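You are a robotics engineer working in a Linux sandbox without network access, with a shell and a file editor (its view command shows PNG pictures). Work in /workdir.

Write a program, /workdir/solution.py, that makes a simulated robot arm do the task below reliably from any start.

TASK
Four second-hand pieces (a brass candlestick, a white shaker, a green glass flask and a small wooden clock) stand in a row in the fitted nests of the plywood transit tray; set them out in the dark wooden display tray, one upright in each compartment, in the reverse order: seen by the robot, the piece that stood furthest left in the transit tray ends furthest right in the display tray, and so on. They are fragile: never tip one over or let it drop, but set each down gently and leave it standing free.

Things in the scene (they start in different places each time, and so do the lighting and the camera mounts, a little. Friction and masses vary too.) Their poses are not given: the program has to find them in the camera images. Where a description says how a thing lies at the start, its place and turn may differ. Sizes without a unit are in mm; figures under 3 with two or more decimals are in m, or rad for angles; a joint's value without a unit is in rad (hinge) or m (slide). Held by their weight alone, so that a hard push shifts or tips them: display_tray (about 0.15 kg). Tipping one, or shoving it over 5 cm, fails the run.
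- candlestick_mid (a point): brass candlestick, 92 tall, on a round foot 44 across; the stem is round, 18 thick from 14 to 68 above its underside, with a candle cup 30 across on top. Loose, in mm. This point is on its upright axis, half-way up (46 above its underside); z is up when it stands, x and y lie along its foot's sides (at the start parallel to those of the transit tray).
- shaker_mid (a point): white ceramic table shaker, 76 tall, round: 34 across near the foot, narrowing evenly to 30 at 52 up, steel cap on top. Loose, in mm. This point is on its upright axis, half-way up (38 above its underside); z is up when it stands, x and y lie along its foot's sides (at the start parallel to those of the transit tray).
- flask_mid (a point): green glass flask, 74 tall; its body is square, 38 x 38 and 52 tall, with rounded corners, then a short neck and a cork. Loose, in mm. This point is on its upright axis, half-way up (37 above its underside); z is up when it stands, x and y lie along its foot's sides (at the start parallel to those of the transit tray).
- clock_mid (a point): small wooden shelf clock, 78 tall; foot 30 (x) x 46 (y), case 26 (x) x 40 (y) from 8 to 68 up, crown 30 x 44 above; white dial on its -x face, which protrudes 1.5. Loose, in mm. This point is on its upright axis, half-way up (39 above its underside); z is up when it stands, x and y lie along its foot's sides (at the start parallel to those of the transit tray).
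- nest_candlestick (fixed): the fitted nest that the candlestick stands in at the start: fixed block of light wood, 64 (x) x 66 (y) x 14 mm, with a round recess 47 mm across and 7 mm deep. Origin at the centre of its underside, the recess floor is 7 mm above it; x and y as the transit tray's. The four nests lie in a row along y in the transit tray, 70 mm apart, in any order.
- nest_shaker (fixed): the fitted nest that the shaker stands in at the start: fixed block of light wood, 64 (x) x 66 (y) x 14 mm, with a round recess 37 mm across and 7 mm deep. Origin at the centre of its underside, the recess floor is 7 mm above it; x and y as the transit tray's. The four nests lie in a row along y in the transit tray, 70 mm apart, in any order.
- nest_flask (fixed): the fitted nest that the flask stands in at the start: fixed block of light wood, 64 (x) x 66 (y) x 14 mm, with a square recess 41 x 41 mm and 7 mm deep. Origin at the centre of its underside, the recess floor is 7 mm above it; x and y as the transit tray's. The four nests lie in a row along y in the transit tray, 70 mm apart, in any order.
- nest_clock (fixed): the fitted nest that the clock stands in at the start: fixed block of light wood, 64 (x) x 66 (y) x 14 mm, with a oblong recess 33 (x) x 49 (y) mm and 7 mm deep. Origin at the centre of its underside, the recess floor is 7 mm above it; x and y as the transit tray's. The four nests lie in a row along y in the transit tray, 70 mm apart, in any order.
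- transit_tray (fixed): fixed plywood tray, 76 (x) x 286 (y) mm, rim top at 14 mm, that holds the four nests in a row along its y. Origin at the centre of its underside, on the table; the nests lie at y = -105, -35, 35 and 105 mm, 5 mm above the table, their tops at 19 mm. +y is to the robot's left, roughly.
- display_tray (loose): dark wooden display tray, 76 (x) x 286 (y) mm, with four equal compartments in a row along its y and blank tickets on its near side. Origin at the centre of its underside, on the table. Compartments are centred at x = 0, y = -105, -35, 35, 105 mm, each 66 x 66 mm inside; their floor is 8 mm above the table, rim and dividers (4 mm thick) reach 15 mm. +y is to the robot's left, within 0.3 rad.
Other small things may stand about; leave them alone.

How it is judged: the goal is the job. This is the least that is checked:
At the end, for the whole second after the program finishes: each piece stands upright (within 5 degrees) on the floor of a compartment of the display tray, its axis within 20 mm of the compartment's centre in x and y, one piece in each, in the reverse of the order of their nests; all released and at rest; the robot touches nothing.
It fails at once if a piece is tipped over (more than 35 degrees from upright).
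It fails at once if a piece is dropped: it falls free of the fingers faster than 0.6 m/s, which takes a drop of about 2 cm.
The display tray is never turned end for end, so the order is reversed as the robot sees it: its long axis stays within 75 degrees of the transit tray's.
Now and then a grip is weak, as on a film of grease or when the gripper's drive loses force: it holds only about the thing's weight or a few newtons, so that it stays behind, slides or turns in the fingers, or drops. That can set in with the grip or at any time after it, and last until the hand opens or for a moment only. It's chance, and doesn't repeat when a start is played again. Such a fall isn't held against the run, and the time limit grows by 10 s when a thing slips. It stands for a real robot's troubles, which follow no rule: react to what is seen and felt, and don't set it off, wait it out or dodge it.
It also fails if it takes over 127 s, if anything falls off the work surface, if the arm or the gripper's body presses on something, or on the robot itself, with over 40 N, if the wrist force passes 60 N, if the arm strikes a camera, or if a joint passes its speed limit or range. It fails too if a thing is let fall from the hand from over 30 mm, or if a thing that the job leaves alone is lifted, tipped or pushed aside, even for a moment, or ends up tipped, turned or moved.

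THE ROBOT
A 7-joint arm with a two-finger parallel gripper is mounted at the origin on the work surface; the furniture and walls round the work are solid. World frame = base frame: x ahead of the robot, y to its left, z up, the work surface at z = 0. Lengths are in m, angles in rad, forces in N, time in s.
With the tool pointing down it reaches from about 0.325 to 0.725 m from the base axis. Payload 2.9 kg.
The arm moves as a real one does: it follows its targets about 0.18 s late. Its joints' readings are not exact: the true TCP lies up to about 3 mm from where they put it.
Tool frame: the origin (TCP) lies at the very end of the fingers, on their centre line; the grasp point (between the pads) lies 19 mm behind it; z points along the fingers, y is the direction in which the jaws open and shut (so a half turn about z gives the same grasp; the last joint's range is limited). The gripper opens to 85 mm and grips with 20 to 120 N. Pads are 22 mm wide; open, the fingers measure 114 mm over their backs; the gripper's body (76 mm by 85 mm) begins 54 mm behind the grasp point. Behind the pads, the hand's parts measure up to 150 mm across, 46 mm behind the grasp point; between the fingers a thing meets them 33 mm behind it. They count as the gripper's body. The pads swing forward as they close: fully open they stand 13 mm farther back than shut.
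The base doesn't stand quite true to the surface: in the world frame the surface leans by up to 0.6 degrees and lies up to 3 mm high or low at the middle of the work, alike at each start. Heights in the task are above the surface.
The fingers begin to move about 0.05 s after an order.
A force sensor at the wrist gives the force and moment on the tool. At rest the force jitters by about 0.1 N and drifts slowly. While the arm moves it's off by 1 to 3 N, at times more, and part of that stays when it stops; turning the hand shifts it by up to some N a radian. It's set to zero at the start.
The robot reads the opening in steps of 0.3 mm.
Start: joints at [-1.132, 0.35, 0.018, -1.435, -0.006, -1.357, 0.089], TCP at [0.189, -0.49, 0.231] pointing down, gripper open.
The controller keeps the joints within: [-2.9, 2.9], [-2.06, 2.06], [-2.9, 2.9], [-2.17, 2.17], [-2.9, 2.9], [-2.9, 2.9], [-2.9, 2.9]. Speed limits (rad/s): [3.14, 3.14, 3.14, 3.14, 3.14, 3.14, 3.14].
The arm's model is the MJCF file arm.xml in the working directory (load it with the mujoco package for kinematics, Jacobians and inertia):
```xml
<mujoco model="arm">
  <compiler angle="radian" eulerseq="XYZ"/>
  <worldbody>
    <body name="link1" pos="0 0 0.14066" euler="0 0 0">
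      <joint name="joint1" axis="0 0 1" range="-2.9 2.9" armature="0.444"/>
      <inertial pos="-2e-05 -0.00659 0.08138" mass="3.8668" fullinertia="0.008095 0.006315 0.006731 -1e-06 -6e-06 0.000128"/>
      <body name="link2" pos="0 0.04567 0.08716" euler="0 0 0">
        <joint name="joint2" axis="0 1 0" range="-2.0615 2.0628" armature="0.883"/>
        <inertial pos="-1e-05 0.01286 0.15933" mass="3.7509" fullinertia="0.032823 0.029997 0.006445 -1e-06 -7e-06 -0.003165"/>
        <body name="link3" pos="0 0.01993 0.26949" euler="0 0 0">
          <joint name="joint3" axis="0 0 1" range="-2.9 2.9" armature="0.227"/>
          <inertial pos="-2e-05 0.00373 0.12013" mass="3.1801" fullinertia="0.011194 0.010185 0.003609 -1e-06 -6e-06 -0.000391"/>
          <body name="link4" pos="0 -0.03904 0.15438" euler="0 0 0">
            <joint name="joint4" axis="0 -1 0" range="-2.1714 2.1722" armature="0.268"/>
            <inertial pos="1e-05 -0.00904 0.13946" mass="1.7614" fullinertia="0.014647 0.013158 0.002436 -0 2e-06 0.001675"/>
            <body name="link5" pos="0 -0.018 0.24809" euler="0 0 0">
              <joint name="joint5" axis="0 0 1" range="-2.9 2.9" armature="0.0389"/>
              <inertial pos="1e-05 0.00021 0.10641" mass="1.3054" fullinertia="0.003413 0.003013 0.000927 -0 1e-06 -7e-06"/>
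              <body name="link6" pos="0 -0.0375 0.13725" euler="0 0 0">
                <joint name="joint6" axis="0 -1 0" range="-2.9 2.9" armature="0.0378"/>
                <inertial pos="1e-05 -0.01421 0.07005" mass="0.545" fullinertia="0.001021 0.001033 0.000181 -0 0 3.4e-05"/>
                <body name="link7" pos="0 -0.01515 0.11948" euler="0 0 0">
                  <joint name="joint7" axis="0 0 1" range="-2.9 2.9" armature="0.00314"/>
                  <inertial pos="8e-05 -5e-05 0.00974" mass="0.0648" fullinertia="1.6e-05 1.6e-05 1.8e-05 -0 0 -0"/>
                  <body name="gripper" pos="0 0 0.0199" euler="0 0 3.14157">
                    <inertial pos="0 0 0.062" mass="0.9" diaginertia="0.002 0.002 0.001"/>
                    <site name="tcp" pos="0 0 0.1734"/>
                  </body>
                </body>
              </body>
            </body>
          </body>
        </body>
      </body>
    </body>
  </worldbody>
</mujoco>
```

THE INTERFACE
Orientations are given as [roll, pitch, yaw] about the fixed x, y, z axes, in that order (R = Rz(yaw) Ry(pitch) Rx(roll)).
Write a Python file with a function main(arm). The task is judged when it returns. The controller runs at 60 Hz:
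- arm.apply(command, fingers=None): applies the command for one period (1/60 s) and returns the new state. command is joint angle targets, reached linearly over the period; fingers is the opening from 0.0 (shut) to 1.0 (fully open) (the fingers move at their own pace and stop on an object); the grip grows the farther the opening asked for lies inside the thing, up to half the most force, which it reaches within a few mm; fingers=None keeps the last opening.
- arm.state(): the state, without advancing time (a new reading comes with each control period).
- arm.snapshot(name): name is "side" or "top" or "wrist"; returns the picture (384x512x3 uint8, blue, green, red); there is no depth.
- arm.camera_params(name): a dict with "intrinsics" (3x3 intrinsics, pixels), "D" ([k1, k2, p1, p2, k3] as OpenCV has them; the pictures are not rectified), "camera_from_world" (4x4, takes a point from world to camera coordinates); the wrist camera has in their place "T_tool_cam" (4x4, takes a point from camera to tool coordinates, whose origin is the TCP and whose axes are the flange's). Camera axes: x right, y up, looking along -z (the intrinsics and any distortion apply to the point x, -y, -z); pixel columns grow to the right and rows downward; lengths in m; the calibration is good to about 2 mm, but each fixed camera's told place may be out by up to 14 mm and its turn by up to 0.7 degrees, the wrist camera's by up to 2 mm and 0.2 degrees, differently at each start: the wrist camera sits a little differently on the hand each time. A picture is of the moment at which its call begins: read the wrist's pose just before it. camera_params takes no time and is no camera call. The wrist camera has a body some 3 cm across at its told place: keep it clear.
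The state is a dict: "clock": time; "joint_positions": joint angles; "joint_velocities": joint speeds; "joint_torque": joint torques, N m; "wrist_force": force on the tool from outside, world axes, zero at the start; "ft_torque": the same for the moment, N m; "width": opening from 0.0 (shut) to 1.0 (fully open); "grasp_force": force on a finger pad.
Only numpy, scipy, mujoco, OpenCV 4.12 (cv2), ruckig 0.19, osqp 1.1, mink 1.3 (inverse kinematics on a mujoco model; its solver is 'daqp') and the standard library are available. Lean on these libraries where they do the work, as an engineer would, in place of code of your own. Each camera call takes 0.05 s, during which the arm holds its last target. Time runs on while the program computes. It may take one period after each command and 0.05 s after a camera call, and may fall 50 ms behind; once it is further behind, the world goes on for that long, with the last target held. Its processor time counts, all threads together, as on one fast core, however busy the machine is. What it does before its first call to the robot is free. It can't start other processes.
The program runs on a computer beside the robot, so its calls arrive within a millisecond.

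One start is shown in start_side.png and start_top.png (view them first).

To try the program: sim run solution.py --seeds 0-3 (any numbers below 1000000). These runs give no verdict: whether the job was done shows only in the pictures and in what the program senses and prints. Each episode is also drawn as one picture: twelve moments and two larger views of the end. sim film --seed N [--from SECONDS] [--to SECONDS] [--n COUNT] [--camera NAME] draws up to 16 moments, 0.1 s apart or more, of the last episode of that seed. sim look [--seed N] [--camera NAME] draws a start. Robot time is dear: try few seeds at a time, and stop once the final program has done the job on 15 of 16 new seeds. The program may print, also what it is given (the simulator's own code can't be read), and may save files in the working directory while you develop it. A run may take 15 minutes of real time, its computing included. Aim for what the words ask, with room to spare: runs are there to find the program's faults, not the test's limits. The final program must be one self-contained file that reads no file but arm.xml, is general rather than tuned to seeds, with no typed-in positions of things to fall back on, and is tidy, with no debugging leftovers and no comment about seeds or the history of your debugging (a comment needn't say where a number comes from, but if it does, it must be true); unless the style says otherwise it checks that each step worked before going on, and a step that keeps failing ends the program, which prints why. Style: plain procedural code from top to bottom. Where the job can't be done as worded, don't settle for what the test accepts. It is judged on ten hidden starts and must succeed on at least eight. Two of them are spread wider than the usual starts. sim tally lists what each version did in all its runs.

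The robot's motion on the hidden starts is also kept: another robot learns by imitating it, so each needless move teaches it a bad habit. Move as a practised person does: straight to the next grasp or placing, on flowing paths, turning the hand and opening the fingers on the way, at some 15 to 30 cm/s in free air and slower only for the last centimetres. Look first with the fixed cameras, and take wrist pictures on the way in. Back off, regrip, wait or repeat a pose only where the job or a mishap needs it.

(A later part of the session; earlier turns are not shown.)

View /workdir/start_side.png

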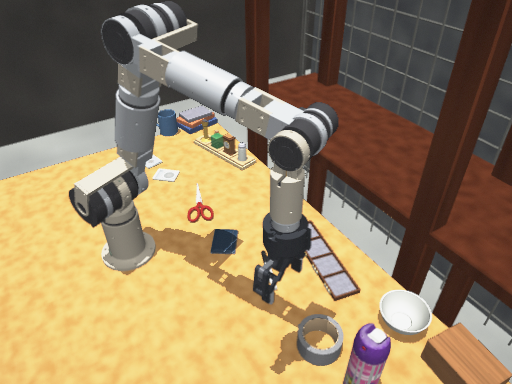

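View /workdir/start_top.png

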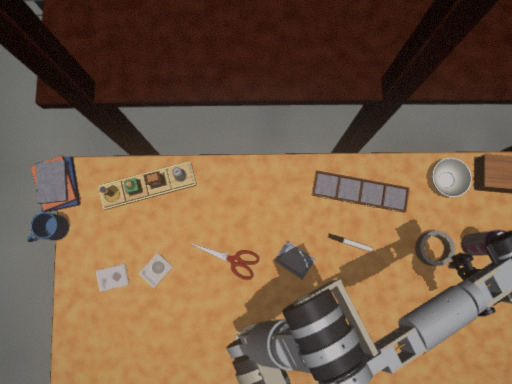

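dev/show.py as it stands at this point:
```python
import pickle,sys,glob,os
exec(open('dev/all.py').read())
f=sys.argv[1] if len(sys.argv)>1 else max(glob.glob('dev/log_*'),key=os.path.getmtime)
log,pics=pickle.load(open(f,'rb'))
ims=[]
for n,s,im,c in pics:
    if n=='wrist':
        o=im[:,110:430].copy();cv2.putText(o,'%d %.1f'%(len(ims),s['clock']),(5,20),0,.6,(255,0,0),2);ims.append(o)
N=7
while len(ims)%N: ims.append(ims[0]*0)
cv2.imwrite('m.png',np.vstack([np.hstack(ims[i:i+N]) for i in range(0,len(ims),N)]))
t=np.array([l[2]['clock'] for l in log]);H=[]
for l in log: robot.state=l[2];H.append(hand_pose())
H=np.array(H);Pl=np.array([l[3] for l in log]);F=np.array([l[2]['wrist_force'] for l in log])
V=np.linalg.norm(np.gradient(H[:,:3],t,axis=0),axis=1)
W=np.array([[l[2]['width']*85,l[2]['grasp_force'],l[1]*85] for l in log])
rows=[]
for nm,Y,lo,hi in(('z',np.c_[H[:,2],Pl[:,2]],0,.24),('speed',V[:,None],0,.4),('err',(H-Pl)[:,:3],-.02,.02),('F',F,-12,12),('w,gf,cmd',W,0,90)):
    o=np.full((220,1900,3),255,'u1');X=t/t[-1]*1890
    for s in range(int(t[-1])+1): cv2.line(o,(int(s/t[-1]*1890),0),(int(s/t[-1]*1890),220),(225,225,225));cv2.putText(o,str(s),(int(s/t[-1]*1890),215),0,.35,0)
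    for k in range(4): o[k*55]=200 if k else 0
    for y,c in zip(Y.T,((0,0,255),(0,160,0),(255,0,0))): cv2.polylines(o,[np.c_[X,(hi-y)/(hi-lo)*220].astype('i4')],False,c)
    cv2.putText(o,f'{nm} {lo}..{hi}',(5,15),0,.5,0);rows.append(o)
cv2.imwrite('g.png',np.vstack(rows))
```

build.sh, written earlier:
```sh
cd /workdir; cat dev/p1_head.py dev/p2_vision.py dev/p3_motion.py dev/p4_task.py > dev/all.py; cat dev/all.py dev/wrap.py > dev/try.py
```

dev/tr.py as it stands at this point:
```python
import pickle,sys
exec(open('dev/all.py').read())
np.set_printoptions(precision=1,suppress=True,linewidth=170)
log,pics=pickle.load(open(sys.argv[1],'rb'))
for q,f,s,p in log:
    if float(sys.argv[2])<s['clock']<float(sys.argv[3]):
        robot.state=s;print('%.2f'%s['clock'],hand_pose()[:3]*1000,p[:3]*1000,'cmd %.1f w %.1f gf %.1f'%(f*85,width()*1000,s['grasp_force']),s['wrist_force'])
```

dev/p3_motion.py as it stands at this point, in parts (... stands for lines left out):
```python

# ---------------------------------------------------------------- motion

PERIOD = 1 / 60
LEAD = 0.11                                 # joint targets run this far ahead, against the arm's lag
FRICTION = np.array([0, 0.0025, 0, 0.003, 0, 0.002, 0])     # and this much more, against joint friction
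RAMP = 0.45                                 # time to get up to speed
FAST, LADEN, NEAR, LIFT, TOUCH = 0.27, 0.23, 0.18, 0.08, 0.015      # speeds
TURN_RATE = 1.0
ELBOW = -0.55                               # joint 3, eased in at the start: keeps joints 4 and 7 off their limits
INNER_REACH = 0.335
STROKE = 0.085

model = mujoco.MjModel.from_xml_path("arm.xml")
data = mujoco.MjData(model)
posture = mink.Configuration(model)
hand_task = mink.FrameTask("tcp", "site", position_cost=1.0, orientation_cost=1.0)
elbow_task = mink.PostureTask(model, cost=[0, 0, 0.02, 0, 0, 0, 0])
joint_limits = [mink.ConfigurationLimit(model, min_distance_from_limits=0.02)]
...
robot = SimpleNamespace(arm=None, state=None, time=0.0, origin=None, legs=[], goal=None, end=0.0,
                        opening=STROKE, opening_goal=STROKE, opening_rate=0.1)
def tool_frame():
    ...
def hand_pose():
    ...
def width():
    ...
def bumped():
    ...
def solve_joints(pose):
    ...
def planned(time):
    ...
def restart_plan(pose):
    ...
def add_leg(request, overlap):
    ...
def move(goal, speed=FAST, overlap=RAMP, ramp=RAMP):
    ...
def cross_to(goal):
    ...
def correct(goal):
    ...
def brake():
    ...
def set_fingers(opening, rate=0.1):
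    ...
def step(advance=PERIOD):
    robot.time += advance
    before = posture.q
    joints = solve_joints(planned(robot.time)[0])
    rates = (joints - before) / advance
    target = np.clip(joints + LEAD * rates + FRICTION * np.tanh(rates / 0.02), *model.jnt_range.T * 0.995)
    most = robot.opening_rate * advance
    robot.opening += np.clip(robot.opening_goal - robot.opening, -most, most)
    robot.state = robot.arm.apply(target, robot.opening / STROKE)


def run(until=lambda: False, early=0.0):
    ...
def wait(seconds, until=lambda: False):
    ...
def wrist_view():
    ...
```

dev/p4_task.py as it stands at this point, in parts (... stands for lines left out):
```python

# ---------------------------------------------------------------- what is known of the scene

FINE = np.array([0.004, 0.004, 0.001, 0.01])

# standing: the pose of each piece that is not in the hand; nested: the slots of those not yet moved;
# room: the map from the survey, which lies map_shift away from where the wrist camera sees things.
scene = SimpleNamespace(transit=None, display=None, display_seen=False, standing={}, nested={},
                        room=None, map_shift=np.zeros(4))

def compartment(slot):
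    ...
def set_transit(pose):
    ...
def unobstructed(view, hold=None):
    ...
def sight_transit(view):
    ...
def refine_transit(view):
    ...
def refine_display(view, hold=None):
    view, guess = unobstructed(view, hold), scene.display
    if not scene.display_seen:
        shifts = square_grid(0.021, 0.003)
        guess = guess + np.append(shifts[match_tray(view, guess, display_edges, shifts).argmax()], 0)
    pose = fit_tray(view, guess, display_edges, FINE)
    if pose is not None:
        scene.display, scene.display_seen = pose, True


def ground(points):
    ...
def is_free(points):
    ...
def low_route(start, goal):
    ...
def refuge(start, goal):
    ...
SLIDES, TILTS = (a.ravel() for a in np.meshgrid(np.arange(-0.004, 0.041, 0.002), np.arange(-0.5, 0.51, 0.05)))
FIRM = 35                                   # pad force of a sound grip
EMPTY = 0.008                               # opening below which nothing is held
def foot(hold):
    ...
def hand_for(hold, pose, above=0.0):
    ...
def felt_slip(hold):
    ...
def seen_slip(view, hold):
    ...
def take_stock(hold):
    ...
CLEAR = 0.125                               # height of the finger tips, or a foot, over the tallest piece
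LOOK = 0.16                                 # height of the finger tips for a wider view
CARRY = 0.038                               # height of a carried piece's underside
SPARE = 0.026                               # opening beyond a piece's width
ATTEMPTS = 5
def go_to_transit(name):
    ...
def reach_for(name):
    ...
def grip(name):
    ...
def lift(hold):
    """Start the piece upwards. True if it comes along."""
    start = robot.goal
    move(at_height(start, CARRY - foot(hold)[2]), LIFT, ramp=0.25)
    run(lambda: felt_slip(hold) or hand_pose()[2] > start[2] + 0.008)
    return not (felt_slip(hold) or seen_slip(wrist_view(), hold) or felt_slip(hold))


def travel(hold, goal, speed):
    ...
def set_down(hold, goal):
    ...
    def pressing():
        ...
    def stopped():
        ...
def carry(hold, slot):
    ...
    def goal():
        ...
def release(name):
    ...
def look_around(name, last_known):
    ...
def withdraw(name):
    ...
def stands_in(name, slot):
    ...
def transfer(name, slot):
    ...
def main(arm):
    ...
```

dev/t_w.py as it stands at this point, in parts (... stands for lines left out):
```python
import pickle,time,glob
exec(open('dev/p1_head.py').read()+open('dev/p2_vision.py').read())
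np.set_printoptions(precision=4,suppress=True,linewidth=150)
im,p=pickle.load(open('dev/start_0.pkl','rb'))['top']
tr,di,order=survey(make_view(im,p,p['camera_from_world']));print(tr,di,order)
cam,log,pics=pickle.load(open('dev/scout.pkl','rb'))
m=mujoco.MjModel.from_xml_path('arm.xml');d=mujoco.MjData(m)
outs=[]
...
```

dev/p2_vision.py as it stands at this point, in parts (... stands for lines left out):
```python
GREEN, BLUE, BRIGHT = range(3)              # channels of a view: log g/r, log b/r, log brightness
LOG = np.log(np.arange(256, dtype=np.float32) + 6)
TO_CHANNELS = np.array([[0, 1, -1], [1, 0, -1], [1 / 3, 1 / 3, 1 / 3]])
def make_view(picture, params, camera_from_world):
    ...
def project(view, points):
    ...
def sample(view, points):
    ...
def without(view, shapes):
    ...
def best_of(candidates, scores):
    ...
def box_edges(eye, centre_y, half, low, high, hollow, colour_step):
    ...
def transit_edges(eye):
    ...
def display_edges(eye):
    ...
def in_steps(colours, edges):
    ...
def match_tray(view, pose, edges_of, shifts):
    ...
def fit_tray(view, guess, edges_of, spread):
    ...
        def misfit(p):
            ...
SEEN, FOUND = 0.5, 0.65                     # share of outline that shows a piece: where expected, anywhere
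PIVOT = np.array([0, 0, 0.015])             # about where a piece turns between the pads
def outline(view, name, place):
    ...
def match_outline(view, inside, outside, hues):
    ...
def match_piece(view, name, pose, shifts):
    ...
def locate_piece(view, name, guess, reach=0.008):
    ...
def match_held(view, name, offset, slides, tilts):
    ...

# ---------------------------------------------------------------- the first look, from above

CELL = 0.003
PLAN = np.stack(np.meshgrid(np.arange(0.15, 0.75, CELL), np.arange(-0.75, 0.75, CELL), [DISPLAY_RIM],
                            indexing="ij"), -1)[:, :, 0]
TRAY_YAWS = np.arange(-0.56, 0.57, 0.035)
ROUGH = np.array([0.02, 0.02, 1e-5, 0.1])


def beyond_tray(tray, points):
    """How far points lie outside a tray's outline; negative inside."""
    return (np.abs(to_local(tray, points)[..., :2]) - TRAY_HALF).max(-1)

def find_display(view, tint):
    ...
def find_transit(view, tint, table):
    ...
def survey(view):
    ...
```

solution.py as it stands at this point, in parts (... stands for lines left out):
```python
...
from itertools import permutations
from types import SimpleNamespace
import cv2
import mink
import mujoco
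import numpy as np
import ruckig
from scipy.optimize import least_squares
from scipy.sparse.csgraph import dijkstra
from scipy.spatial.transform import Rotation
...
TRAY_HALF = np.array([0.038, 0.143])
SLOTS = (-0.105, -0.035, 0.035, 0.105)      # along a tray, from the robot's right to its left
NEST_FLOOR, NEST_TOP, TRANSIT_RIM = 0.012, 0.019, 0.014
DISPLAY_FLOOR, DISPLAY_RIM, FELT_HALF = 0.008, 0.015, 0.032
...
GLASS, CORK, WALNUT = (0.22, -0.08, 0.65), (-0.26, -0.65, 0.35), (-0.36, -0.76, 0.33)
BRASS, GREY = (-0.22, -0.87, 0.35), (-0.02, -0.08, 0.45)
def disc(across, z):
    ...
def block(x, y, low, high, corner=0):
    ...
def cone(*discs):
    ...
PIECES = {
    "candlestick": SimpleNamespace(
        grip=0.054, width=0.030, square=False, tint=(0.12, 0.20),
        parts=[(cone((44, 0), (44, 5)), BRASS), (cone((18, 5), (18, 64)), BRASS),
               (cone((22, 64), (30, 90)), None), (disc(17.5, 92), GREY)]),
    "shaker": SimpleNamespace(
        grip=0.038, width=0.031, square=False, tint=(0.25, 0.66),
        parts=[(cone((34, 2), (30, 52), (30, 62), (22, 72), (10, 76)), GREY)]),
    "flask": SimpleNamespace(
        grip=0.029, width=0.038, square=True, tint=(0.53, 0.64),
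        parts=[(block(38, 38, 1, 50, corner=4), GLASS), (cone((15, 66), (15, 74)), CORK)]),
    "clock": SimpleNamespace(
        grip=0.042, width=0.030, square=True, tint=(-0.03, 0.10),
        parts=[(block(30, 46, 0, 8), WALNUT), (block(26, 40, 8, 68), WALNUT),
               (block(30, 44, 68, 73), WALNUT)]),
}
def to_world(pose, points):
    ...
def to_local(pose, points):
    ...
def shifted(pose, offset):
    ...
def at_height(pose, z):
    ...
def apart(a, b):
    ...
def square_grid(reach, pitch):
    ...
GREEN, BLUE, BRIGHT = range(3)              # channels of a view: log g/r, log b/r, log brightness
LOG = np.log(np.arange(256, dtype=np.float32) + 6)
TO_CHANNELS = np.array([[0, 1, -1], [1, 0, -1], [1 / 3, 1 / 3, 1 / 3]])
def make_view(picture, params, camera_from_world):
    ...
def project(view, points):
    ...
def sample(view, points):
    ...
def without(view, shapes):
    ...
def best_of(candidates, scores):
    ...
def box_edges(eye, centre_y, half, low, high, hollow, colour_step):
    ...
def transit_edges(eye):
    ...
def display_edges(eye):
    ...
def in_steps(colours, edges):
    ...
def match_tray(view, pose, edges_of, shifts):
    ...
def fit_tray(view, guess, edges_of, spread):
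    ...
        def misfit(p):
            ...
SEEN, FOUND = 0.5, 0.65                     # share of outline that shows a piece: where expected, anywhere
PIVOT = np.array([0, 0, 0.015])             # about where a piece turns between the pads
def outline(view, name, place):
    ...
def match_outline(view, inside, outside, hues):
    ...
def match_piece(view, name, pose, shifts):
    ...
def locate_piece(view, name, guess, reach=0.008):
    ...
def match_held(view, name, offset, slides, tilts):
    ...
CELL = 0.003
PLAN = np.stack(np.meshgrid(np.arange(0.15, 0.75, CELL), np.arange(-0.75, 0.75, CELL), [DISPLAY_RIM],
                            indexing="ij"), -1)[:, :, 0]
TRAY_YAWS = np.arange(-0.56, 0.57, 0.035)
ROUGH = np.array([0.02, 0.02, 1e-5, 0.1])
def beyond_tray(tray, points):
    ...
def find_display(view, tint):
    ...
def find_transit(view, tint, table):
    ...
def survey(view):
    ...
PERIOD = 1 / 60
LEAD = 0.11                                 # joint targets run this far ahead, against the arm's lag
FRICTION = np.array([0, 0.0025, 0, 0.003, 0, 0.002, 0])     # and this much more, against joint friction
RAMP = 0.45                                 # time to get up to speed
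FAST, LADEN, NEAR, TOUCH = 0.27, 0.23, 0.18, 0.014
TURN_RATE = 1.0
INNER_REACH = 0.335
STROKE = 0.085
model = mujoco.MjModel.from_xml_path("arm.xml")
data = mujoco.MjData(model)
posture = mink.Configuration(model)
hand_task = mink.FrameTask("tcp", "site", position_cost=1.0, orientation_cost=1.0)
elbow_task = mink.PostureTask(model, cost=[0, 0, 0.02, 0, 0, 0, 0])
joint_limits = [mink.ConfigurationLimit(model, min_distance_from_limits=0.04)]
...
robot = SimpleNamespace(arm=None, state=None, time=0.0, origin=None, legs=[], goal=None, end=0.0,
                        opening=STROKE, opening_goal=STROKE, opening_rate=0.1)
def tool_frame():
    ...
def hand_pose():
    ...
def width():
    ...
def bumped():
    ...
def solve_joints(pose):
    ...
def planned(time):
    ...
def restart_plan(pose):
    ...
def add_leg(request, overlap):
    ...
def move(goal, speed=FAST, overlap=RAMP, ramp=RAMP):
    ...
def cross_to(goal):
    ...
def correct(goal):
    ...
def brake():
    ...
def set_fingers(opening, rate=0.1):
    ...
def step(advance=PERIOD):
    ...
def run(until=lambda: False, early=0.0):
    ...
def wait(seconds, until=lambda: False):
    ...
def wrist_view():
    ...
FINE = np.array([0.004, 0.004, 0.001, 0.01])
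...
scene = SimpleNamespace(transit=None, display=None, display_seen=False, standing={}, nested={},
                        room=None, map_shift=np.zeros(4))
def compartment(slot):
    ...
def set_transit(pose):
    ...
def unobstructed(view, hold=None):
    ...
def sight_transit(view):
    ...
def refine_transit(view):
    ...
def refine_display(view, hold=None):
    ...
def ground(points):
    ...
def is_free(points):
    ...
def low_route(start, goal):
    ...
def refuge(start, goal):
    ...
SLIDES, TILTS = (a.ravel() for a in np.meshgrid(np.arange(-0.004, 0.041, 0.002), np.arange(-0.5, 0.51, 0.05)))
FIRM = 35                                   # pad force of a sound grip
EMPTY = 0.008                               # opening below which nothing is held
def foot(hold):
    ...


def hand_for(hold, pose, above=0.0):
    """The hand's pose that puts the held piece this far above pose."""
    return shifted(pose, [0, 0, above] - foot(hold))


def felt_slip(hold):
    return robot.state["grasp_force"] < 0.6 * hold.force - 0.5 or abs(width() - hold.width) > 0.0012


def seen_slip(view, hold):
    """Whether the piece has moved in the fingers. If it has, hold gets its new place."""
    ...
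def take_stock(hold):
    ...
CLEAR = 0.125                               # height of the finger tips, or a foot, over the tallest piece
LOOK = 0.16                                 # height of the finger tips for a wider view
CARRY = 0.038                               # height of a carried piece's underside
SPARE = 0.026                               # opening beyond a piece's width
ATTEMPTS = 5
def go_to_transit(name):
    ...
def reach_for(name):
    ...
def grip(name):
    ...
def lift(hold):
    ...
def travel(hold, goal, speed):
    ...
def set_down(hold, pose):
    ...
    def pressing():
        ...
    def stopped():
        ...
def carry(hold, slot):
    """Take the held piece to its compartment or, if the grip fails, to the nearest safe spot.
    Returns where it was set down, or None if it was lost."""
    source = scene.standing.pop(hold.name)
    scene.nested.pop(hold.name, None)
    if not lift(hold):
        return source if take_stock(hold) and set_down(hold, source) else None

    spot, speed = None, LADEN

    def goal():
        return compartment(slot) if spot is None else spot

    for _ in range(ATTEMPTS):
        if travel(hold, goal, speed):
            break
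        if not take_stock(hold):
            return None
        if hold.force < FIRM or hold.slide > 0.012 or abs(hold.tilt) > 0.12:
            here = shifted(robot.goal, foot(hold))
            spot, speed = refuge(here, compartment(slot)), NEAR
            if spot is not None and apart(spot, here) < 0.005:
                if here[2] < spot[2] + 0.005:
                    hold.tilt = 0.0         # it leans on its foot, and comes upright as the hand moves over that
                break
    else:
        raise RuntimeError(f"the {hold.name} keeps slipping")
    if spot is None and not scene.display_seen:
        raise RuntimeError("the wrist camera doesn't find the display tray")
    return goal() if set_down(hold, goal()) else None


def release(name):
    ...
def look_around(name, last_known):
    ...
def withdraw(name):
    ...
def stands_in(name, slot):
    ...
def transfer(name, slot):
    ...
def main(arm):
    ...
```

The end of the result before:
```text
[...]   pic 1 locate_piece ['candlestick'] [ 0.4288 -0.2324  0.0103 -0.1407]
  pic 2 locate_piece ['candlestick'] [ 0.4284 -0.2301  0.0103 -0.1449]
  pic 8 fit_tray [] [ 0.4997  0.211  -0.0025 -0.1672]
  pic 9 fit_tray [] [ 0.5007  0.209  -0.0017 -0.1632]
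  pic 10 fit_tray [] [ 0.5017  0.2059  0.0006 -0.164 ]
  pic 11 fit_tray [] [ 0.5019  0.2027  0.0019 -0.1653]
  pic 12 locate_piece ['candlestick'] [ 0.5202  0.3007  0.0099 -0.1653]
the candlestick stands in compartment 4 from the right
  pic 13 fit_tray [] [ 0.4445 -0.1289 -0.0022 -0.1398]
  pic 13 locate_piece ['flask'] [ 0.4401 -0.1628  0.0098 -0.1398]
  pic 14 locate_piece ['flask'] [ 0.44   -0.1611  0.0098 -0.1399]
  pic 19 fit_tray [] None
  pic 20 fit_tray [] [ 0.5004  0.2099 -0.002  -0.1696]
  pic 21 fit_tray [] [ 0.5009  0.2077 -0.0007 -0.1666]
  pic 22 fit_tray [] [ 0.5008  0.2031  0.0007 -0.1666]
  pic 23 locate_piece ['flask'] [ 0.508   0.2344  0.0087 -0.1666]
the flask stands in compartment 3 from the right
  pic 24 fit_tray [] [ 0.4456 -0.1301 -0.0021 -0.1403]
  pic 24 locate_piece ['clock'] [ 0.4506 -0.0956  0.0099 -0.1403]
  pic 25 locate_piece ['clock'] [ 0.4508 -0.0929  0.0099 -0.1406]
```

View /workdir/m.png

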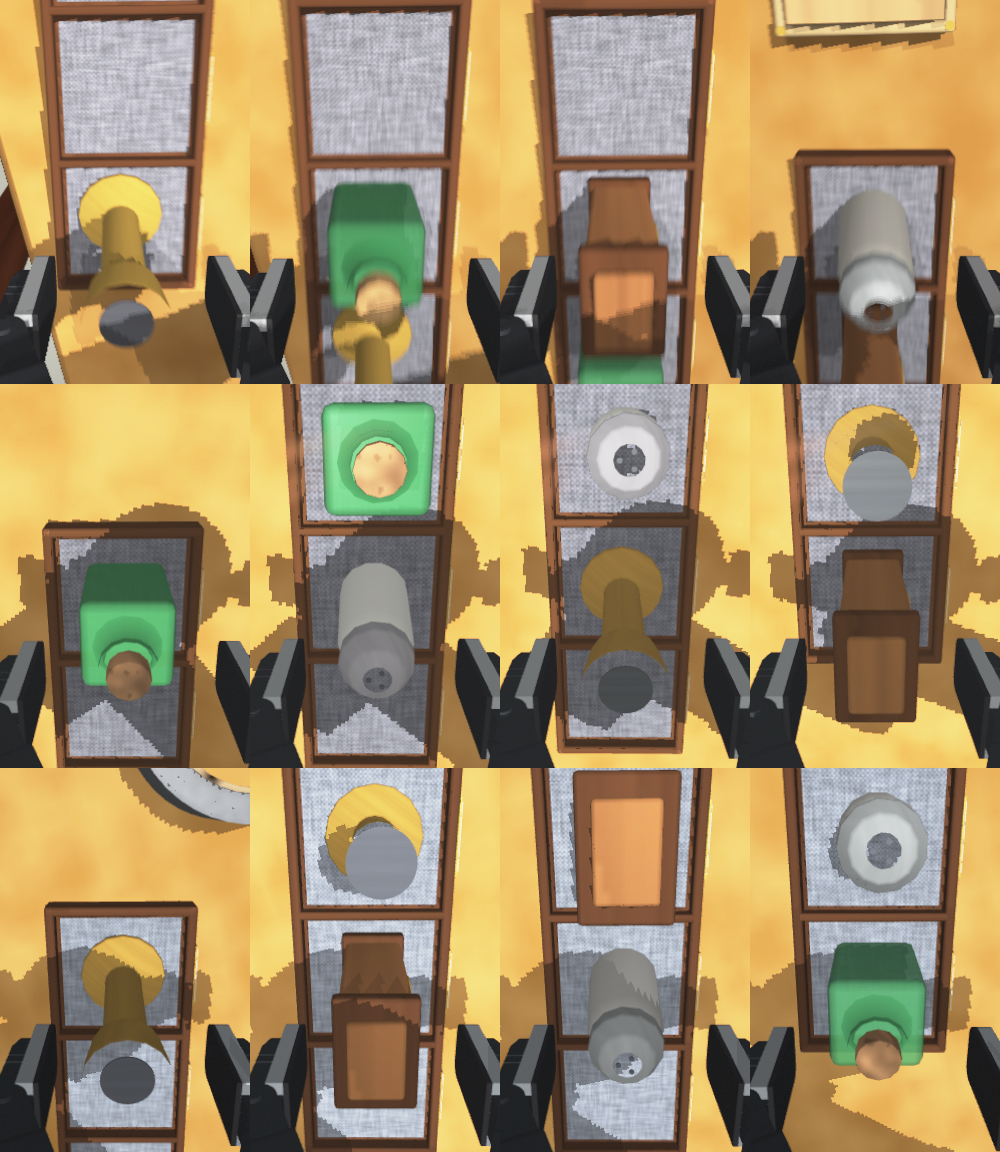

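```bash
cd /workdir; cat > dev/j.py <<'E'
import pickle,sys
exec(open('dev/all.py').read())
np.set_printoptions(precision=1,suppress=True,linewidth=170)
log,pics=pickle.load(open(sys.argv[1],'rb'));robot.time=9;posture.update(log[200][2]['joint_positions'])
for q,f,s,p in log[200::3]:
    j=solve_joints(p);j=solve_joints(p)
    if float(sys.argv[2])<s['clock']<float(sys.argv[3]): print('%.2f'%s['clock'],'act-plan',(s['joint_positions']-j)*1000,'cmd-plan',(q-j)*1000,s['joint_velocities'][[0,2]]*100)
E
python dev/j.py dev/log_219183903.pkl 6.0 7.5;  python dev/j.py dev/log_219183903.pkl 10.0 11.6
```

```text
6.03 act-plan [  3.3 -28.9  -0.8 -36.5 -14.5  13.3 -11.2] cmd-plan [  9.6  44.9   0.3  70.5  15.6 -30.6  25.3] [6.3 0.1]
6.08 act-plan [  2.3 -29.1  -0.8 -37.7 -14.3  13.6 -12.2] cmd-plan [  8.4  45.3   0.3  72.2  15.3 -31.5  25.5] [5.9 0.2]
6.13 act-plan [  0.4 -39.2  -0.8 -54.9 -17.5  21.2 -18.5] cmd-plan [  5.8  45.    2.2  74.   13.3 -32.2  26.8] [6.1 0.3]
6.23 act-plan [  2.5 -29.1  -0.7 -39.7 -13.9  14.9 -12.3] cmd-plan [  4.5  45.1  -0.4  74.6  14.4 -33.   24.5] [ 6.4 -0.8]
6.28 act-plan [  4.  -28.5  -0.6 -38.  -13.6  13.8 -11.1] cmd-plan [  0.8  42.    0.1  67.7  13.1 -28.6  20.2] [ 4.7 -0.1]
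6.33 act-plan [  6.8 -26.5  -0.5 -32.6 -12.9  10.8  -8.3] cmd-plan [ -1.7  38.3   0.1  55.3  12.7 -20.1  14.1] [4.6 0.2]
6.38 act-plan [ 10.2 -23.9  -0.3 -23.9 -12.6   6.5  -5. ] cmd-plan [-1.6 33.5  0.  38.5 12.3 -8.5  8.1] [3.5 1.9]
6.43 act-plan [ 10.6 -20.5  -0.1 -13.4 -11.    0.2  -2. ] cmd-plan [ 0.3 27.  -0.  21.7 11.1  5.4  3.7] [-2.1 -0.7]
6.48 act-plan [  9.1 -16.7  -0.4  -4.6 -11.   -4.3   0.3] cmd-plan [ 1.  20.9 -0.   9.   9.6 12.1 -0.1] [-1.5  0.6]
6.53 act-plan [  8.3 -12.3  -0.3   1.6  -9.1  -9.6   2. ] cmd-plan [ 0.7 15.4 -0.  -4.2  7.8 14.8 -2.9] [0.2 0.2]
6.58 act-plan [  8.7  -7.9  -0.2   4.1  -6.8 -10.4   3.7] cmd-plan [ 0.5 10.7 -0.  -7.9  5.6 13.5 -3.5] [1.5 0.5]
6.68 act-plan [ 7.2 -1.1 -0.2  6.2 -2.7 -6.3  2.4] cmd-plan [ 0.2  3.  -0.3 -2.4  1.3  3.6 -0.9] [-2.8 -0.4]
6.73 act-plan [ 5.9  0.9 -0.2  4.7 -1.7 -1.2  1.7] cmd-plan [-1.  -0.2 -0.  -4.4  0.3  3.2 -1.6] [-3.3  0.3]
6.78 act-plan [ 5.3  1.3 -0.2  4.6 -1.2 -0.7  2.3] cmd-plan [-2.5 -0.7 -0.  -8.1  0.7  6.4 -3.8] [-2.9 -0.2]
6.83 act-plan [ 4.8  1.2 -0.3  4.8 -1.2 -1.2  2.7] cmd-plan [-2.6 -0.1  0.  -8.5  0.9  6.9 -4. ] [-4.1  0.3]
6.88 act-plan [ 3.4  1.1 -0.2  3.  -1.1 -1.1  2.3] cmd-plan [-1.2  2.3  0.  -6.1  1.2  5.9 -2.4] [-4.3 -0.3]
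6.93 act-plan [ 1.3  0.1 -0.3  1.  -1.5 -1.5  1.5] cmd-plan [ 0.   3.9  0.  -3.6  1.5  5.1 -1.1] [-4.5  0. ]
6.98 act-plan [-0.9 -0.7 -0.3 -0.1 -1.4 -2.5  1. ] cmd-plan [ 0.1  4.   0.  -3.4  1.5  5.  -1.1] [-4.2 -0.1]
7.03 act-plan [-2.9 -0.9 -0.3 -0.4 -1.5 -2.2  0.8] cmd-plan [ 0.1  4.   0.  -3.4  1.5  5.  -1.1] [-3.5 -0.1]
7.08 act-plan [-4.6 -0.7 -0.3 -0.5 -1.2 -1.6  0.8] cmd-plan [ 0.1  4.   0.  -3.3  1.5  5.  -1.1] [-2.8 -0.1]
7.13 act-plan [-6.1 -0.4 -0.3 -0.6 -1.3 -1.3  0.7] cmd-plan [ 0.1  4.   0.  -3.3  1.5  5.  -1.1] [-2.5 -0.1]
7.18 act-plan [-7.2 -0.1 -0.3 -0.6 -1.1 -1.   0.7] cmd-plan [ 0.1  4.   0.  -3.3  1.5  5.  -1.1] [-2.1  0.2]
7.23 act-plan [-8.   0.1 -0.3 -0.7 -1.  -0.8  0.7] cmd-plan [ 0.1  4.1  0.  -3.3  1.6  5.  -1.1] [-1.2  0. ]
7.28 act-plan [-8.2  0.3 -0.4 -0.9 -1.2 -0.5  0.7] cmd-plan [ 0.1  4.1  0.  -3.3  1.6  5.  -1.1] [0.9 0.1]
7.33 act-plan [-7.1  0.4 -0.3 -0.9 -1.2 -0.5  0.6] cmd-plan [ 0.1  4.1  0.  -3.3  1.6  5.  -1.1] [3.1 0.3]
7.38 act-plan [-5.5  0.5 -0.3 -0.9 -0.7 -0.3  0.5] cmd-plan [ 0.1  4.1  0.  -3.2  1.6  5.  -1.1] [ 3.4 -1. ]
7.43 act-plan [ 1.7  2.2 -0.5  1.1 -0.7  0.8  0.2] cmd-plan [-0.1 -0.2  0.2 -0.1 -0.2  0.1  0.1] [ 2.6 -0.6]
7.48 act-plan [ 2.1  2.  -0.8  0.6 -0.8  1.3  0. ] cmd-plan [-0. -0.  0. -0. -0.  0.  0.] [-1.1  0.6]
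10.03 act-plan [ 17.1 -19.2  -1.1   0.5 -12.8 -13.   14.3] cmd-plan [-34.7  22.4   0.2  -7.1  14.1  22.2 -43.3] [-57.7  -0. ]
10.08 act-plan [  6.8 -21.5  -2.5   4.1 -17.5 -16.8   9.4] cmd-plan [-21.9  26.6   0.3 -13.6  18.2  31.6 -33.9] [-33.2   2.3]
10.13 act-plan [  1.5 -23.7  -1.   10.3 -17.5 -21.3   4.8] cmd-plan [-12.5  29.9   0.3 -18.1  21.7  38.4 -27.3] [-17.9   0.4]
10.18 act-plan [ -3.1 -25.3  -1.2  13.4 -19.1 -21.5   2.2] cmd-plan [ -6.2  32.6   0.3 -20.6  24.6  42.8 -23.5] [-14.5  -0.7]
10.23 act-plan [ -5.9 -26.1  -1.3  13.7 -20.7 -23.3   0.6] cmd-plan [ -3.3  34.5   0.3 -21.1  26.9  44.5 -22.3] [-4.6  0.7]
10.33 act-plan [ -5.5 -26.   -1.   11.3 -21.6 -22.4   1.2] cmd-plan [ -0.8  37.2  -3.2 -17.5  31.6  41.6 -25.5] [-1.6 -0.3]
10.38 act-plan [ -5.2 -26.7  -1.1   9.5 -22.3 -22.8   1.6] cmd-plan [ -2.2  35.7   0.3 -13.9  28.7  37.9 -22.3] [-1.4  0.9]
10.43 act-plan [ -5.2 -25.8  -1.    6.7 -21.5 -20.1   0.8] cmd-plan [ -1.2  33.5   0.2  -9.4  26.5  31.7 -19.6] [-0.5  0.2]
10.48 act-plan [ -5.1 -22.9  -0.9   4.6 -19.  -16.7  -0.3] cmd-plan [ -0.9  26.5  -0.1  -7.5  20.9  24.5 -15.6] [-0.3  0.1]
10.53 act-plan [ -4.6 -16.7  -0.8   3.4 -14.  -11.3  -1. ] cmd-plan [ -1.   16.8  -0.2  -7.1  13.2  16.7 -10.5] [0.2 0.5]
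10.58 act-plan [ -4.1 -10.3  -0.6   1.8  -9.   -6.4  -2.4] cmd-plan [-0.5 10.4 -0.1 -4.8  7.4 10.2 -6. ] [ 0.6 -0.1]
10.63 act-plan [-4.  -5.5 -0.7  0.3 -5.2 -2.6 -3.5] cmd-plan [-0.2  5.8 -0.1 -2.3  3.3  5.3 -2.6] [-0.6 -0.1]
10.68 act-plan [-4.1 -2.1 -0.7 -0.4 -2.6 -0.1 -4.1] cmd-plan [-0.   1.7 -0.1 -0.5  0.8  1.5 -0.6] [0.2 0.1]
10.73 act-plan [-4.  -0.5 -0.6 -0.5 -1.2  1.  -4.1] cmd-plan [ 0.  0. -0.  0.  0. -0. -0.] [ 0.2 -0.2]
10.78 act-plan [-3.9 -0.4 -0.7 -0.5 -0.7  1.2 -4.2] cmd-plan [ 0.  0. -0.  0.  0. -0. -0.] [0.4 0.3]
10.83 act-plan [-3.5 -0.4 -0.7 -0.5 -0.7  1.2 -4.1] cmd-plan [ 0.  0. -0.  0.  0. -0. -0.] [ 0.8 -0.1]
10.88 act-plan [-2.9 -0.4 -0.7 -0.4 -0.5  1.1 -3.2] cmd-plan [ 0. -0. -0. -0. -0.  0.  0.] [1.2 0.1]
10.93 act-plan [-2.3 -0.4 -0.7 -0.5 -0.5  1.1 -2.6] cmd-plan [ 0. -0. -0. -0. -0.  0.  0.] [ 1.2 -0.1]
10.98 act-plan [-1.7 -0.4 -0.7 -0.5 -0.4  1.2 -2. ] cmd-plan [ 0. -0. -0. -0. -0.  0.  0.] [ 0.9 -0.1]
11.03 act-plan [-1.2 -0.7 -0.9 -0.  -0.5  0.9 -1.6] cmd-plan [ 0. -0. -0. -0. -0.  0.  0.] [-0.1  1.9]
11.13 act-plan [-0.9 -0.7 -1.1 -0.  -0.8  1.  -1.5] cmd-plan [ 0.  -0.1 -0.   0.  -0.  -0.1  0. ] [-0.1 -0. ]
11.18 act-plan [-0.9 -0.2 -1.  -0.3 -0.3  1.5 -2. ] cmd-plan [ 0.2 -3.5 -0.1  1.3 -1.6 -3.3  1.3] [-0.2 -0. ]
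11.23 act-plan [-1.1  1.9 -1.  -0.9  1.5  3.8 -3.4] cmd-plan [ 0.7 -8.7 -0.2  4.1 -5.6 -8.6  4.5] [0.1 0.1]
11.28 act-plan [-1.3  6.5 -1.  -2.4  5.9  8.7 -5.7] cmd-plan [  1.2 -14.5  -0.3   6.7 -11.  -14.8   8.8] [0.5 0.5]
11.33 act-plan [-1.8 12.1 -0.4 -5.  12.5 13.3 -7.2] cmd-plan [  1.4 -17.9  -0.2   8.2 -14.1 -18.6  11.3] [2.2 1. ]
11.38 act-plan [-1.1 14.9  0.2 -6.5 13.3 15.3 -8.4] cmd-plan [  1.4 -18.7  -0.1   8.7 -14.7 -19.7  11.9] [1.6 0.1]
11.43 act-plan [-1.2 14.3  0.1 -5.9 12.5 13.6 -7.8] cmd-plan [  1.4 -18.5  -0.1   9.  -14.4 -19.9  11.7] [ 0.9 -0.2]
11.53 act-plan [-0.6 10.4  0.1 -4.5 10.1  6.9 -6.5] cmd-plan [  1.4 -17.1  -0.3   9.1 -12.9 -19.1  10.4] [1.9 0.1]
11.58 act-plan [-0.3  7.9  0.  -2.6  8.4  4.6 -5.4] cmd-plan [  1.2 -13.5   0.1   5.6  -9.3 -13.3   7.5] [1.4 0.2]
```

```bash
cd /workdir; python - <<'E'
exec(open('dev/sub.py').read())
sub('dev/p3_motion.py',('''    target = np.clip(joints + LEAD * rates + FRICTION * np.tanh(rates / 0.02), *model.jnt_range.T * 0.995)
''','''    target = joints + LEAD * rates + FRICTION * np.tanh(rates / 0.02)
    # The base joint hunts after a sweep; adding its error to its target calms it.
    target[0] += before[0] - LAG * rates[0] - robot.state["joint_positions"][0]
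    target = np.clip(target, *model.jnt_range.T * 0.995)
'''),
("FRICTION = np","LAG = 0.06                                  # the lag that is left\nFRICTION = np"),
("# and this much more, against joint friction","# more lead, against the joints' friction"),
("0.18, 0.08, 0.015","0.18, 0.065, 0.015"))
sub('dev/p4_task.py',('''    view, guess = unobstructed(view, hold), scene.display
    if not scene.display_seen:
''','''    """Fit the display tray to a wrist picture. Close views tell height badly, so it is fitted only once."""
    view, guess, spread = unobstructed(view, hold), scene.display, FINE * [1, 1, 0.01, 1]
    if not scene.display_seen:
'''),
('''shifts).argmax()], 0)
    pose = fit_tray(view, guess, display_edges, FINE)''','''shifts).argmax()], 0)
        spread = FINE
    pose = fit_tray(view, guess, display_edges, spread)'''),
("start[2] + 0.008","start[2] + 0.006"),
("FINE = np.array([0.004, 0.004, 0.001, 0.01])","FINE = np.array([0.004, 0.004, 0.001, 0.01])        # spread of a tray's pose before a wrist picture"))
sub('dev/p2_vision.py',("ROUGH = np.array([0.02, 0.02, 1e-5, 0.1])","ROUGH = np.array([0.02, 0.02, 1e-5, 0.1])           # spread of a first guess; its height is not fitted"))
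E
sh dev/build.sh; sim run dev/try.py --seeds 364,124 | tee out.txt; python dev/show.py $(grep -o 'dev/log_[0-9]*.pkl' out.txt | head -1)
```

View /workdir/g.png

```text
seed 364: ran (30.49 s, 0.33 s of it while the program computed)
  peaks (forces smoothed over 0.04 s; joint_speed as a share of its limit): {'wrist_N': 11.26, 'joint_speed': 0.35}
  printed:
    the candlestick stands in compartment 4 from the right
    the flask slipped: 0 mm down, 0 degrees, opening 37 mm, pad force 63 N
    the flask stands in compartment 3 from the right
    the clock stands in compartment 2 from the right
    the shaker stands in compartment 1 from the right
    offsets mm {'ca': [5.0, 100.0], 'fl': [4.0, 32.0], 'cl': [1.0, -36.0], 'sh': [-0.0, -105.0]}
    /workdir/dev/log_219479012.pkl
seed 124: ran (36.18 s, 0.32 s of it while the program computed)
  peaks (forces smoothed over 0.04 s; joint_speed as a share of its limit): {'wrist_N': 9.04, 'joint_speed': 0.38}
  printed:
    the flask stands in compartment 1 from the right
    the shaker stands in compartment 2 from the right
    the candlestick stands in compartment 3 from the right
    the clock stands in compartment 4 from the right
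    offsets mm {'fl': [-3.0, -103.0], 'sh': [-3.0, -35.0], 'ca': [-2.0, 35.0], 'cl': [-0.0, 104.0]}
    /workdir/dev/log_219464651.pkl
seed 124 drawn, picture: /workdir/pics/film_35_124.png
seed 364 drawn, picture: /workdir/pics/film_35_364.png
2 run
```

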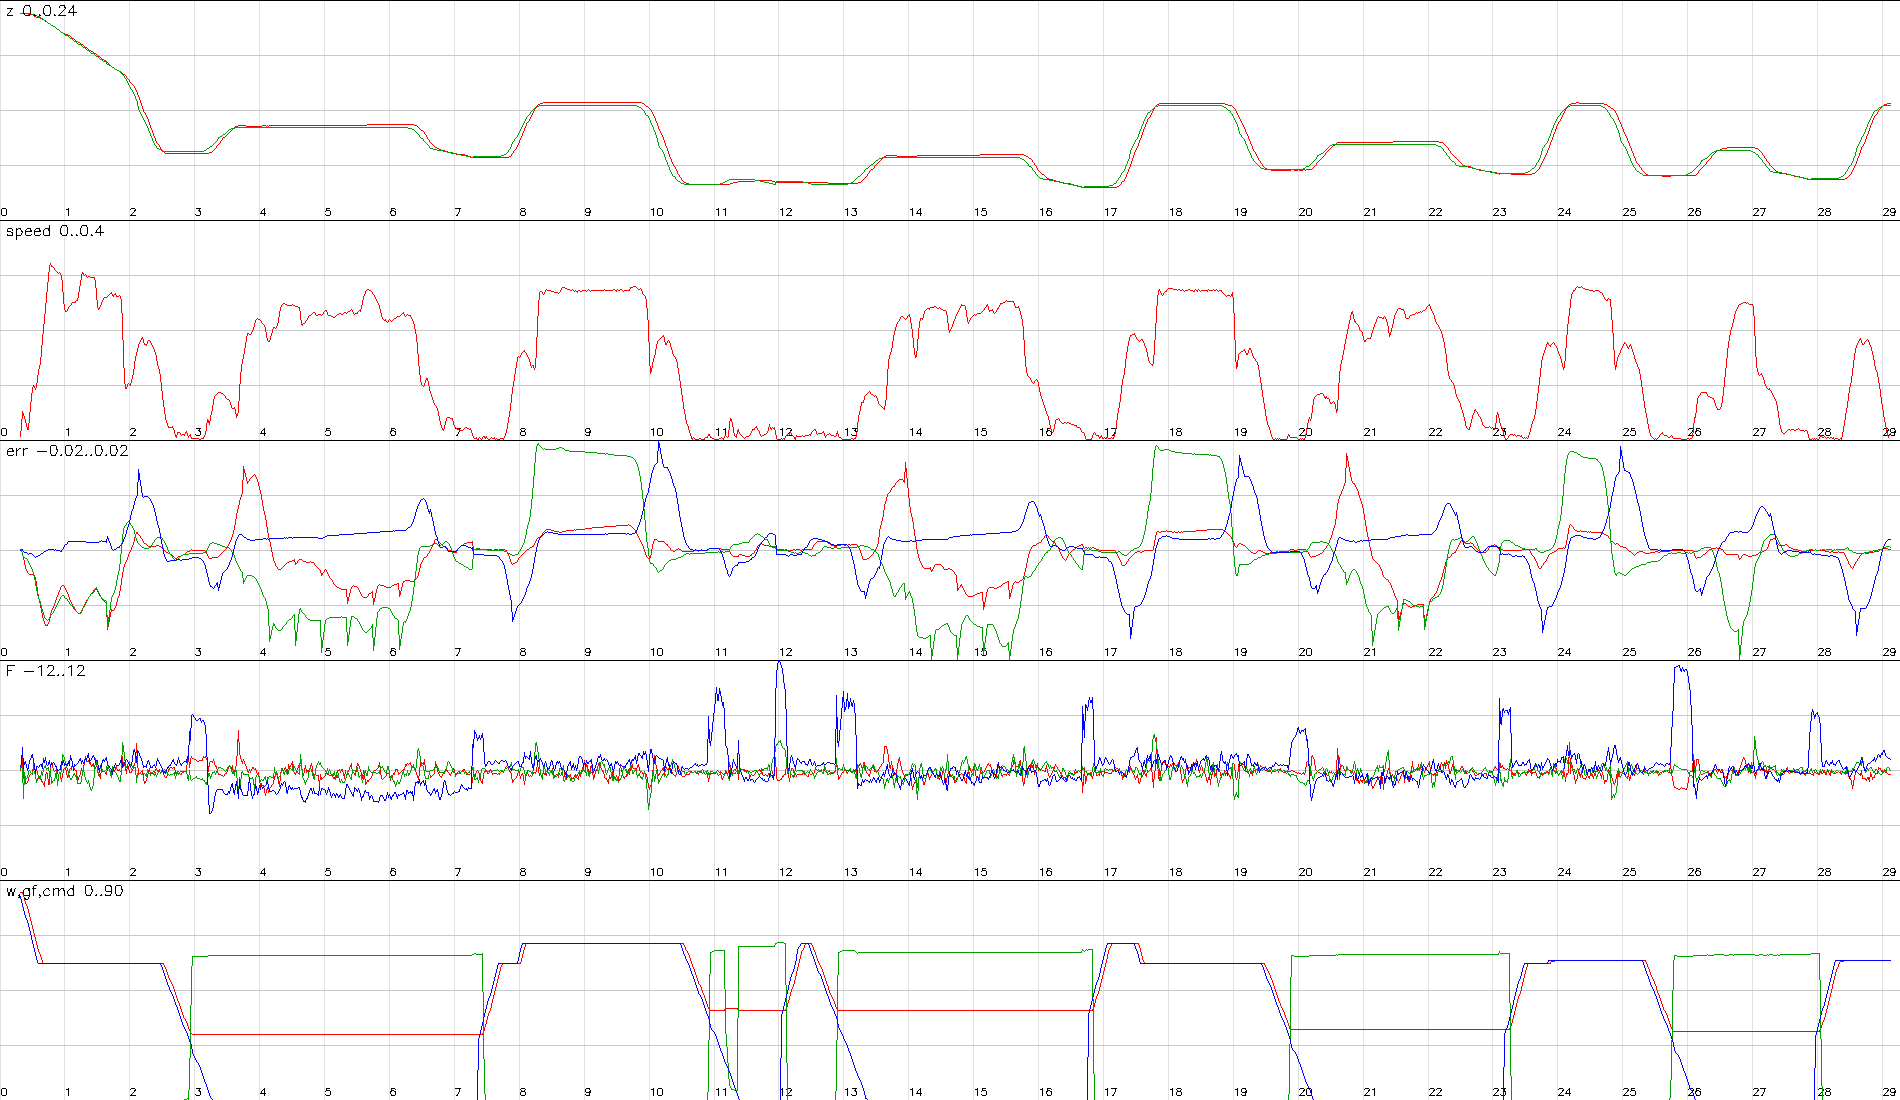

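```bash
cd /workdir; python - <<'E'
exec(open('dev/sub.py').read())
sub('dev/p3_motion.py',("adding its error to its target","adding part of its error to its target"),("target[0] += before[0] - LAG * rates[0] - robot.state[\"joint_positions\"][0]","target[0] += 0.6 * (before[0] - LAG * rates[0] - robot.state[\"joint_positions\"][0])"))
sub('dev/p4_task.py',('''    if not lift(hold):
        return source if take_stock(hold) and set_down(hold, lambda: source) else None
''','''    if not lift(hold):
        if not take_stock(hold):
            return None
        if not (is_sound(hold) and lift(hold)):
            brake()
            return source if set_down(hold, lambda: source) else None
'''),
("if hold.force < FIRM or hold.slide > 0.012 or abs(hold.tilt) > 0.12:","if not is_sound(hold):"),
('''def felt_slip(hold):''','''def is_sound(hold):
    return hold.force > FIRM and hold.slide < 0.011 and abs(hold.tilt) < 0.12


def felt_slip(hold):'''),
('''                if here[2] < spot[2] + 0.005:
                    hold.tilt = 0.0         # it leans on its foot, and comes upright as the hand moves over that
''','''                # A piece leaning on the table comes upright as the hand moves over its foot.
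                if here[2] < spot[2] + 0.005:
                    hold.tilt = 0.0
'''))
E
sh dev/build.sh; cp dev/all.py solution.py; awk 'length>120' solution.py; sed -n '1,100p;/-- motion/,/^def tool_frame/p' solution.py; sim run solution.py --seeds 1000-1007
```

```text
"""Move four pieces from the transit tray to the display tray, in reverse order.

The top camera gives the rough poses of both trays and the order of the pieces; wrist pictures
taken on the way refine them. Each piece is carried low, round those still standing, and set
down by touch. One that slips is set down, or found where it fell, and gripped afresh.

A pose is [x, y, z, yaw] in the world frame. The hand always points down.
"""
from itertools import permutations
from types import SimpleNamespace

import cv2
import mink
import mujoco
import numpy as np
import ruckig
from scipy.optimize import least_squares
from scipy.sparse.csgraph import dijkstra
from scipy.spatial.transform import Rotation

cv2.setNumThreads(1)


# ---------------------------------------------------------------- the things

TRAY_HALF = np.array([0.038, 0.143])
SLOTS = (-0.105, -0.035, 0.035, 0.105)      # along a tray, from the robot's right to its left
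NEST_FLOOR, NEST_TOP, TRANSIT_RIM = 0.012, 0.019, 0.014
DISPLAY_FLOOR, DISPLAY_RIM, FELT_HALF = 0.008, 0.015, 0.032

# Hues in wrist pictures: log(green / red), log(blue / red), and how far they may stray.
GLASS, CORK, WALNUT = (0.22, -0.08, 0.65), (-0.26, -0.65, 0.35), (-0.36, -0.76, 0.33)
BRASS, GREY = (-0.22, -0.87, 0.35), (-0.02, -0.08, 0.45)


def disc(across, z):
    """The rim of a level disc; sizes in mm."""
    angles = np.linspace(0, 2 * np.pi, 20, endpoint=False)
    return np.column_stack([across / 2 * np.cos(angles), across / 2 * np.sin(angles), [z] * 20]) / 1000


def block(x, y, low, high, corner=0):
    """The vertices of an upright block with rounded corners; sizes in mm."""
    return np.vstack([disc(2 * corner, z)[::2] + [i * (x / 2 - corner) / 1000, j * (y / 2 - corner) / 1000, 0]
                      for z in (low, high) for i in (-1, 1) for j in (-1, 1)])


def cone(*discs):
    return np.vstack([disc(across, z) for across, z in discs])


# grip: height of the finger tips above the underside; width: of the piece between the jaws;
# tint: its hue in the top picture less the table's; parts: convex shapes from the bottom up,
# with their hues (None: the part shows no dependable outline).
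PIECES = {
    "candlestick": SimpleNamespace(
        grip=0.064, width=0.030, square=False, tint=(0.12, 0.20),
        parts=[(cone((44, 0), (44, 5)), BRASS), (cone((18, 5), (18, 64)), BRASS),
               (cone((22, 64), (30, 90)), None), (disc(17.5, 92), GREY)]),
    "shaker": SimpleNamespace(
        grip=0.038, width=0.031, square=False, tint=(0.25, 0.66),
        parts=[(cone((34, 2), (30, 52), (30, 62), (22, 72), (10, 76)), GREY)]),
    "flask": SimpleNamespace(
        grip=0.029, width=0.038, square=True, tint=(0.53, 0.64),
        parts=[(block(38, 38, 1, 50, corner=4), GLASS), (cone((15, 66), (15, 74)), CORK)]),
    "clock": SimpleNamespace(
        grip=0.045, width=0.030, square=True, tint=(-0.03, 0.10),
        parts=[(block(30, 46, 0, 8), WALNUT), (block(26, 40, 8, 68), WALNUT),
               (block(30, 44, 68, 73), WALNUT)]),
}


def to_world(pose, points):
    c, s = np.cos(pose[3]), np.sin(pose[3])
    return np.asarray(points) @ np.array([[c, s, 0], [-s, c, 0], [0, 0, 1]]) + pose[:3]


def to_local(pose, points):
    c, s = np.cos(pose[3]), np.sin(pose[3])
    return (np.asarray(points) - pose[:3]) @ np.array([[c, -s, 0], [s, c, 0], [0, 0, 1]])


def shifted(pose, offset):
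    """The pose moved along its own axes."""
    return np.append(to_world(pose, offset), pose[3])


def at_height(pose, z):
    return np.array([pose[0], pose[1], z, pose[3]])


def apart(a, b):
    return np.linalg.norm(a[:2] - b[:2])


def square_grid(reach, pitch):
    """Level offsets out to reach in x and y."""
    steps = np.arange(-round(reach / pitch), round(reach / pitch) + 1) * pitch
    return np.stack(np.meshgrid(steps, steps, [0]), -1).reshape(-1, 3)

# ---------------------------------------------------------------- motion

PERIOD = 1 / 60
LEAD = 0.11                                 # joint targets run this far ahead, against the arm's lag
LAG = 0.06                                  # the lag that is left
FRICTION = np.array([0, 0.0025, 0, 0.003, 0, 0.002, 0])     # more lead, against the joints' friction
RAMP = 0.45                                 # time to get up to speed
FAST, LADEN, NEAR, LIFT, TOUCH = 0.27, 0.23, 0.18, 0.065, 0.015      # speeds
TURN_RATE = 1.0
ELBOW = -0.55                               # joint 3, eased in at the start: keeps joints 4 and 7 off their limits
INNER_REACH = 0.335
STROKE = 0.085

model = mujoco.MjModel.from_xml_path("arm.xml")
data = mujoco.MjData(model)
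posture = mink.Configuration(model)
hand_task = mink.FrameTask("tcp", "site", position_cost=1.0, orientation_cost=1.0)
elbow_task = mink.PostureTask(model, cost=[0, 0, 0.02, 0, 0, 0, 0])
joint_limits = [mink.ConfigurationLimit(model, min_distance_from_limits=0.02)]

# The planned pose is the origin plus the sum of the legs: straight moves that overlap in time,
# so that corners are rounded and corrections blend in.
robot = SimpleNamespace(arm=None, state=None, time=0.0, origin=None, legs=[], goal=None, end=0.0,
                        opening=STROKE, opening_goal=STROKE, opening_rate=0.1)


def tool_frame():
seed 1000: ran (34.46 s, 0.23 s of it while the program computed)
  peaks (forces smoothed over 0.04 s; joint_speed as a share of its limit): {'wrist_N': 8.57, 'joint_speed': 0.38}
  printed:
    the clock stands in compartment 1 from the right
    the flask stands in compartment 2 from the right
    the shaker stands in compartment 3 from the right
    the candlestick stands in compartment 4 from the right
seed 1001: ran (31.81 s, 0.23 s of it while the program computed)
  peaks (forces smoothed over 0.04 s; joint_speed as a share of its limit): {'wrist_N': 10.05, 'joint_speed': 0.31}
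  printed:
    the flask stands in compartment 4 from the right
    the shaker stands in compartment 3 from the right
    the candlestick stands in compartment 2 from the right
    the clock stands in compartment 1 from the right
seed 1002: ran (34.78 s, 0.22 s of it while the program computed)
  peaks (forces smoothed over 0.04 s; joint_speed as a share of its limit): {'wrist_N': 10.12, 'joint_speed': 0.38}
  printed:
    the candlestick stands in compartment 1 from the right
    the shaker stands in compartment 2 from the right
    the clock stands in compartment 3 from the right
    the flask stands in compartment 4 from the right
seed 1003: ran (32.25 s, 0.22 s of it while the program computed)
  peaks (forces smoothed over 0.04 s; joint_speed as a share of its limit): {'wrist_N': 10.87, 'joint_speed': 0.32}
  printed:
    the clock stands in compartment 4 from the right
    the candlestick stands in compartment 3 from the right
    the flask stands in compartment 2 from the right
    the shaker stands in compartment 1 from the right
seed 1004: ran (31.12 s, 0.31 s of it while the program computed)
  peaks (forces smoothed over 0.04 s; joint_speed as a share of its limit): {'wrist_N': 10.77, 'joint_speed': 0.33}
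  printed:
    the shaker stands in compartment 4 from the right
    the candlestick slipped: 0 mm down, 0 degrees, opening 28 mm, pad force 17 N
    the candlestick stands in compartment 3 from the right
    the flask stands in compartment 2 from the right
    the clock stands in compartment 1 from the right
seed 1005: ran (33.17 s, 0.22 s of it while the program computed)
  peaks (forces smoothed over 0.04 s; joint_speed as a share of its limit): {'wrist_N': 10.58, 'joint_speed': 0.31}
  printed:
    the shaker stands in compartment 4 from the right
    the clock stands in compartment 3 from the right
    the candlestick stands in compartment 2 from the right
    the flask stands in compartment 1 from the right
seed 1006: ran (36.03 s, 0.22 s of it while the program computed)
  peaks (forces smoothed over 0.04 s; joint_speed as a share of its limit): {'wrist_N': 9.68, 'joint_speed': 0.38}
  printed:
    the candlestick stands in compartment 1 from the right
    the shaker stands in compartment 2 from the right
    the clock stands in compartment 3 from the right
    the flask stands in compartment 4 from the right
seed 1007: ran (31.67 s, 0.13 s of it while the program computed)
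  peaks (forces smoothed over 0.04 s; joint_speed as a share of its limit): {'wrist_N': 10.09, 'joint_speed': 0.38}
  printed:
    the candlestick stands in compartment 1 from the right
    the clock stands in compartment 2 from the right
    the flask stands in compartment 3 from the right
    the shaker stands in compartment 4 from the right
seed 1000 drawn, picture: /workdir/pics/film_43_1000.png
seed 1001 drawn, picture: /workdir/pics/film_43_1001.png
seed 1002 drawn, picture: /workdir/pics/film_43_1002.png
seed 1003 drawn, picture: /workdir/pics/film_43_1003.png
seed 1004 drawn, picture: /workdir/pics/film_43_1004.png
seed 1005 drawn, picture: /workdir/pics/film_43_1005.png
seed 1006 drawn, picture: /workdir/pics/film_43_1006.png
seed 1007 drawn, picture: /workdir/pics/film_43_1007.png
8 run
```

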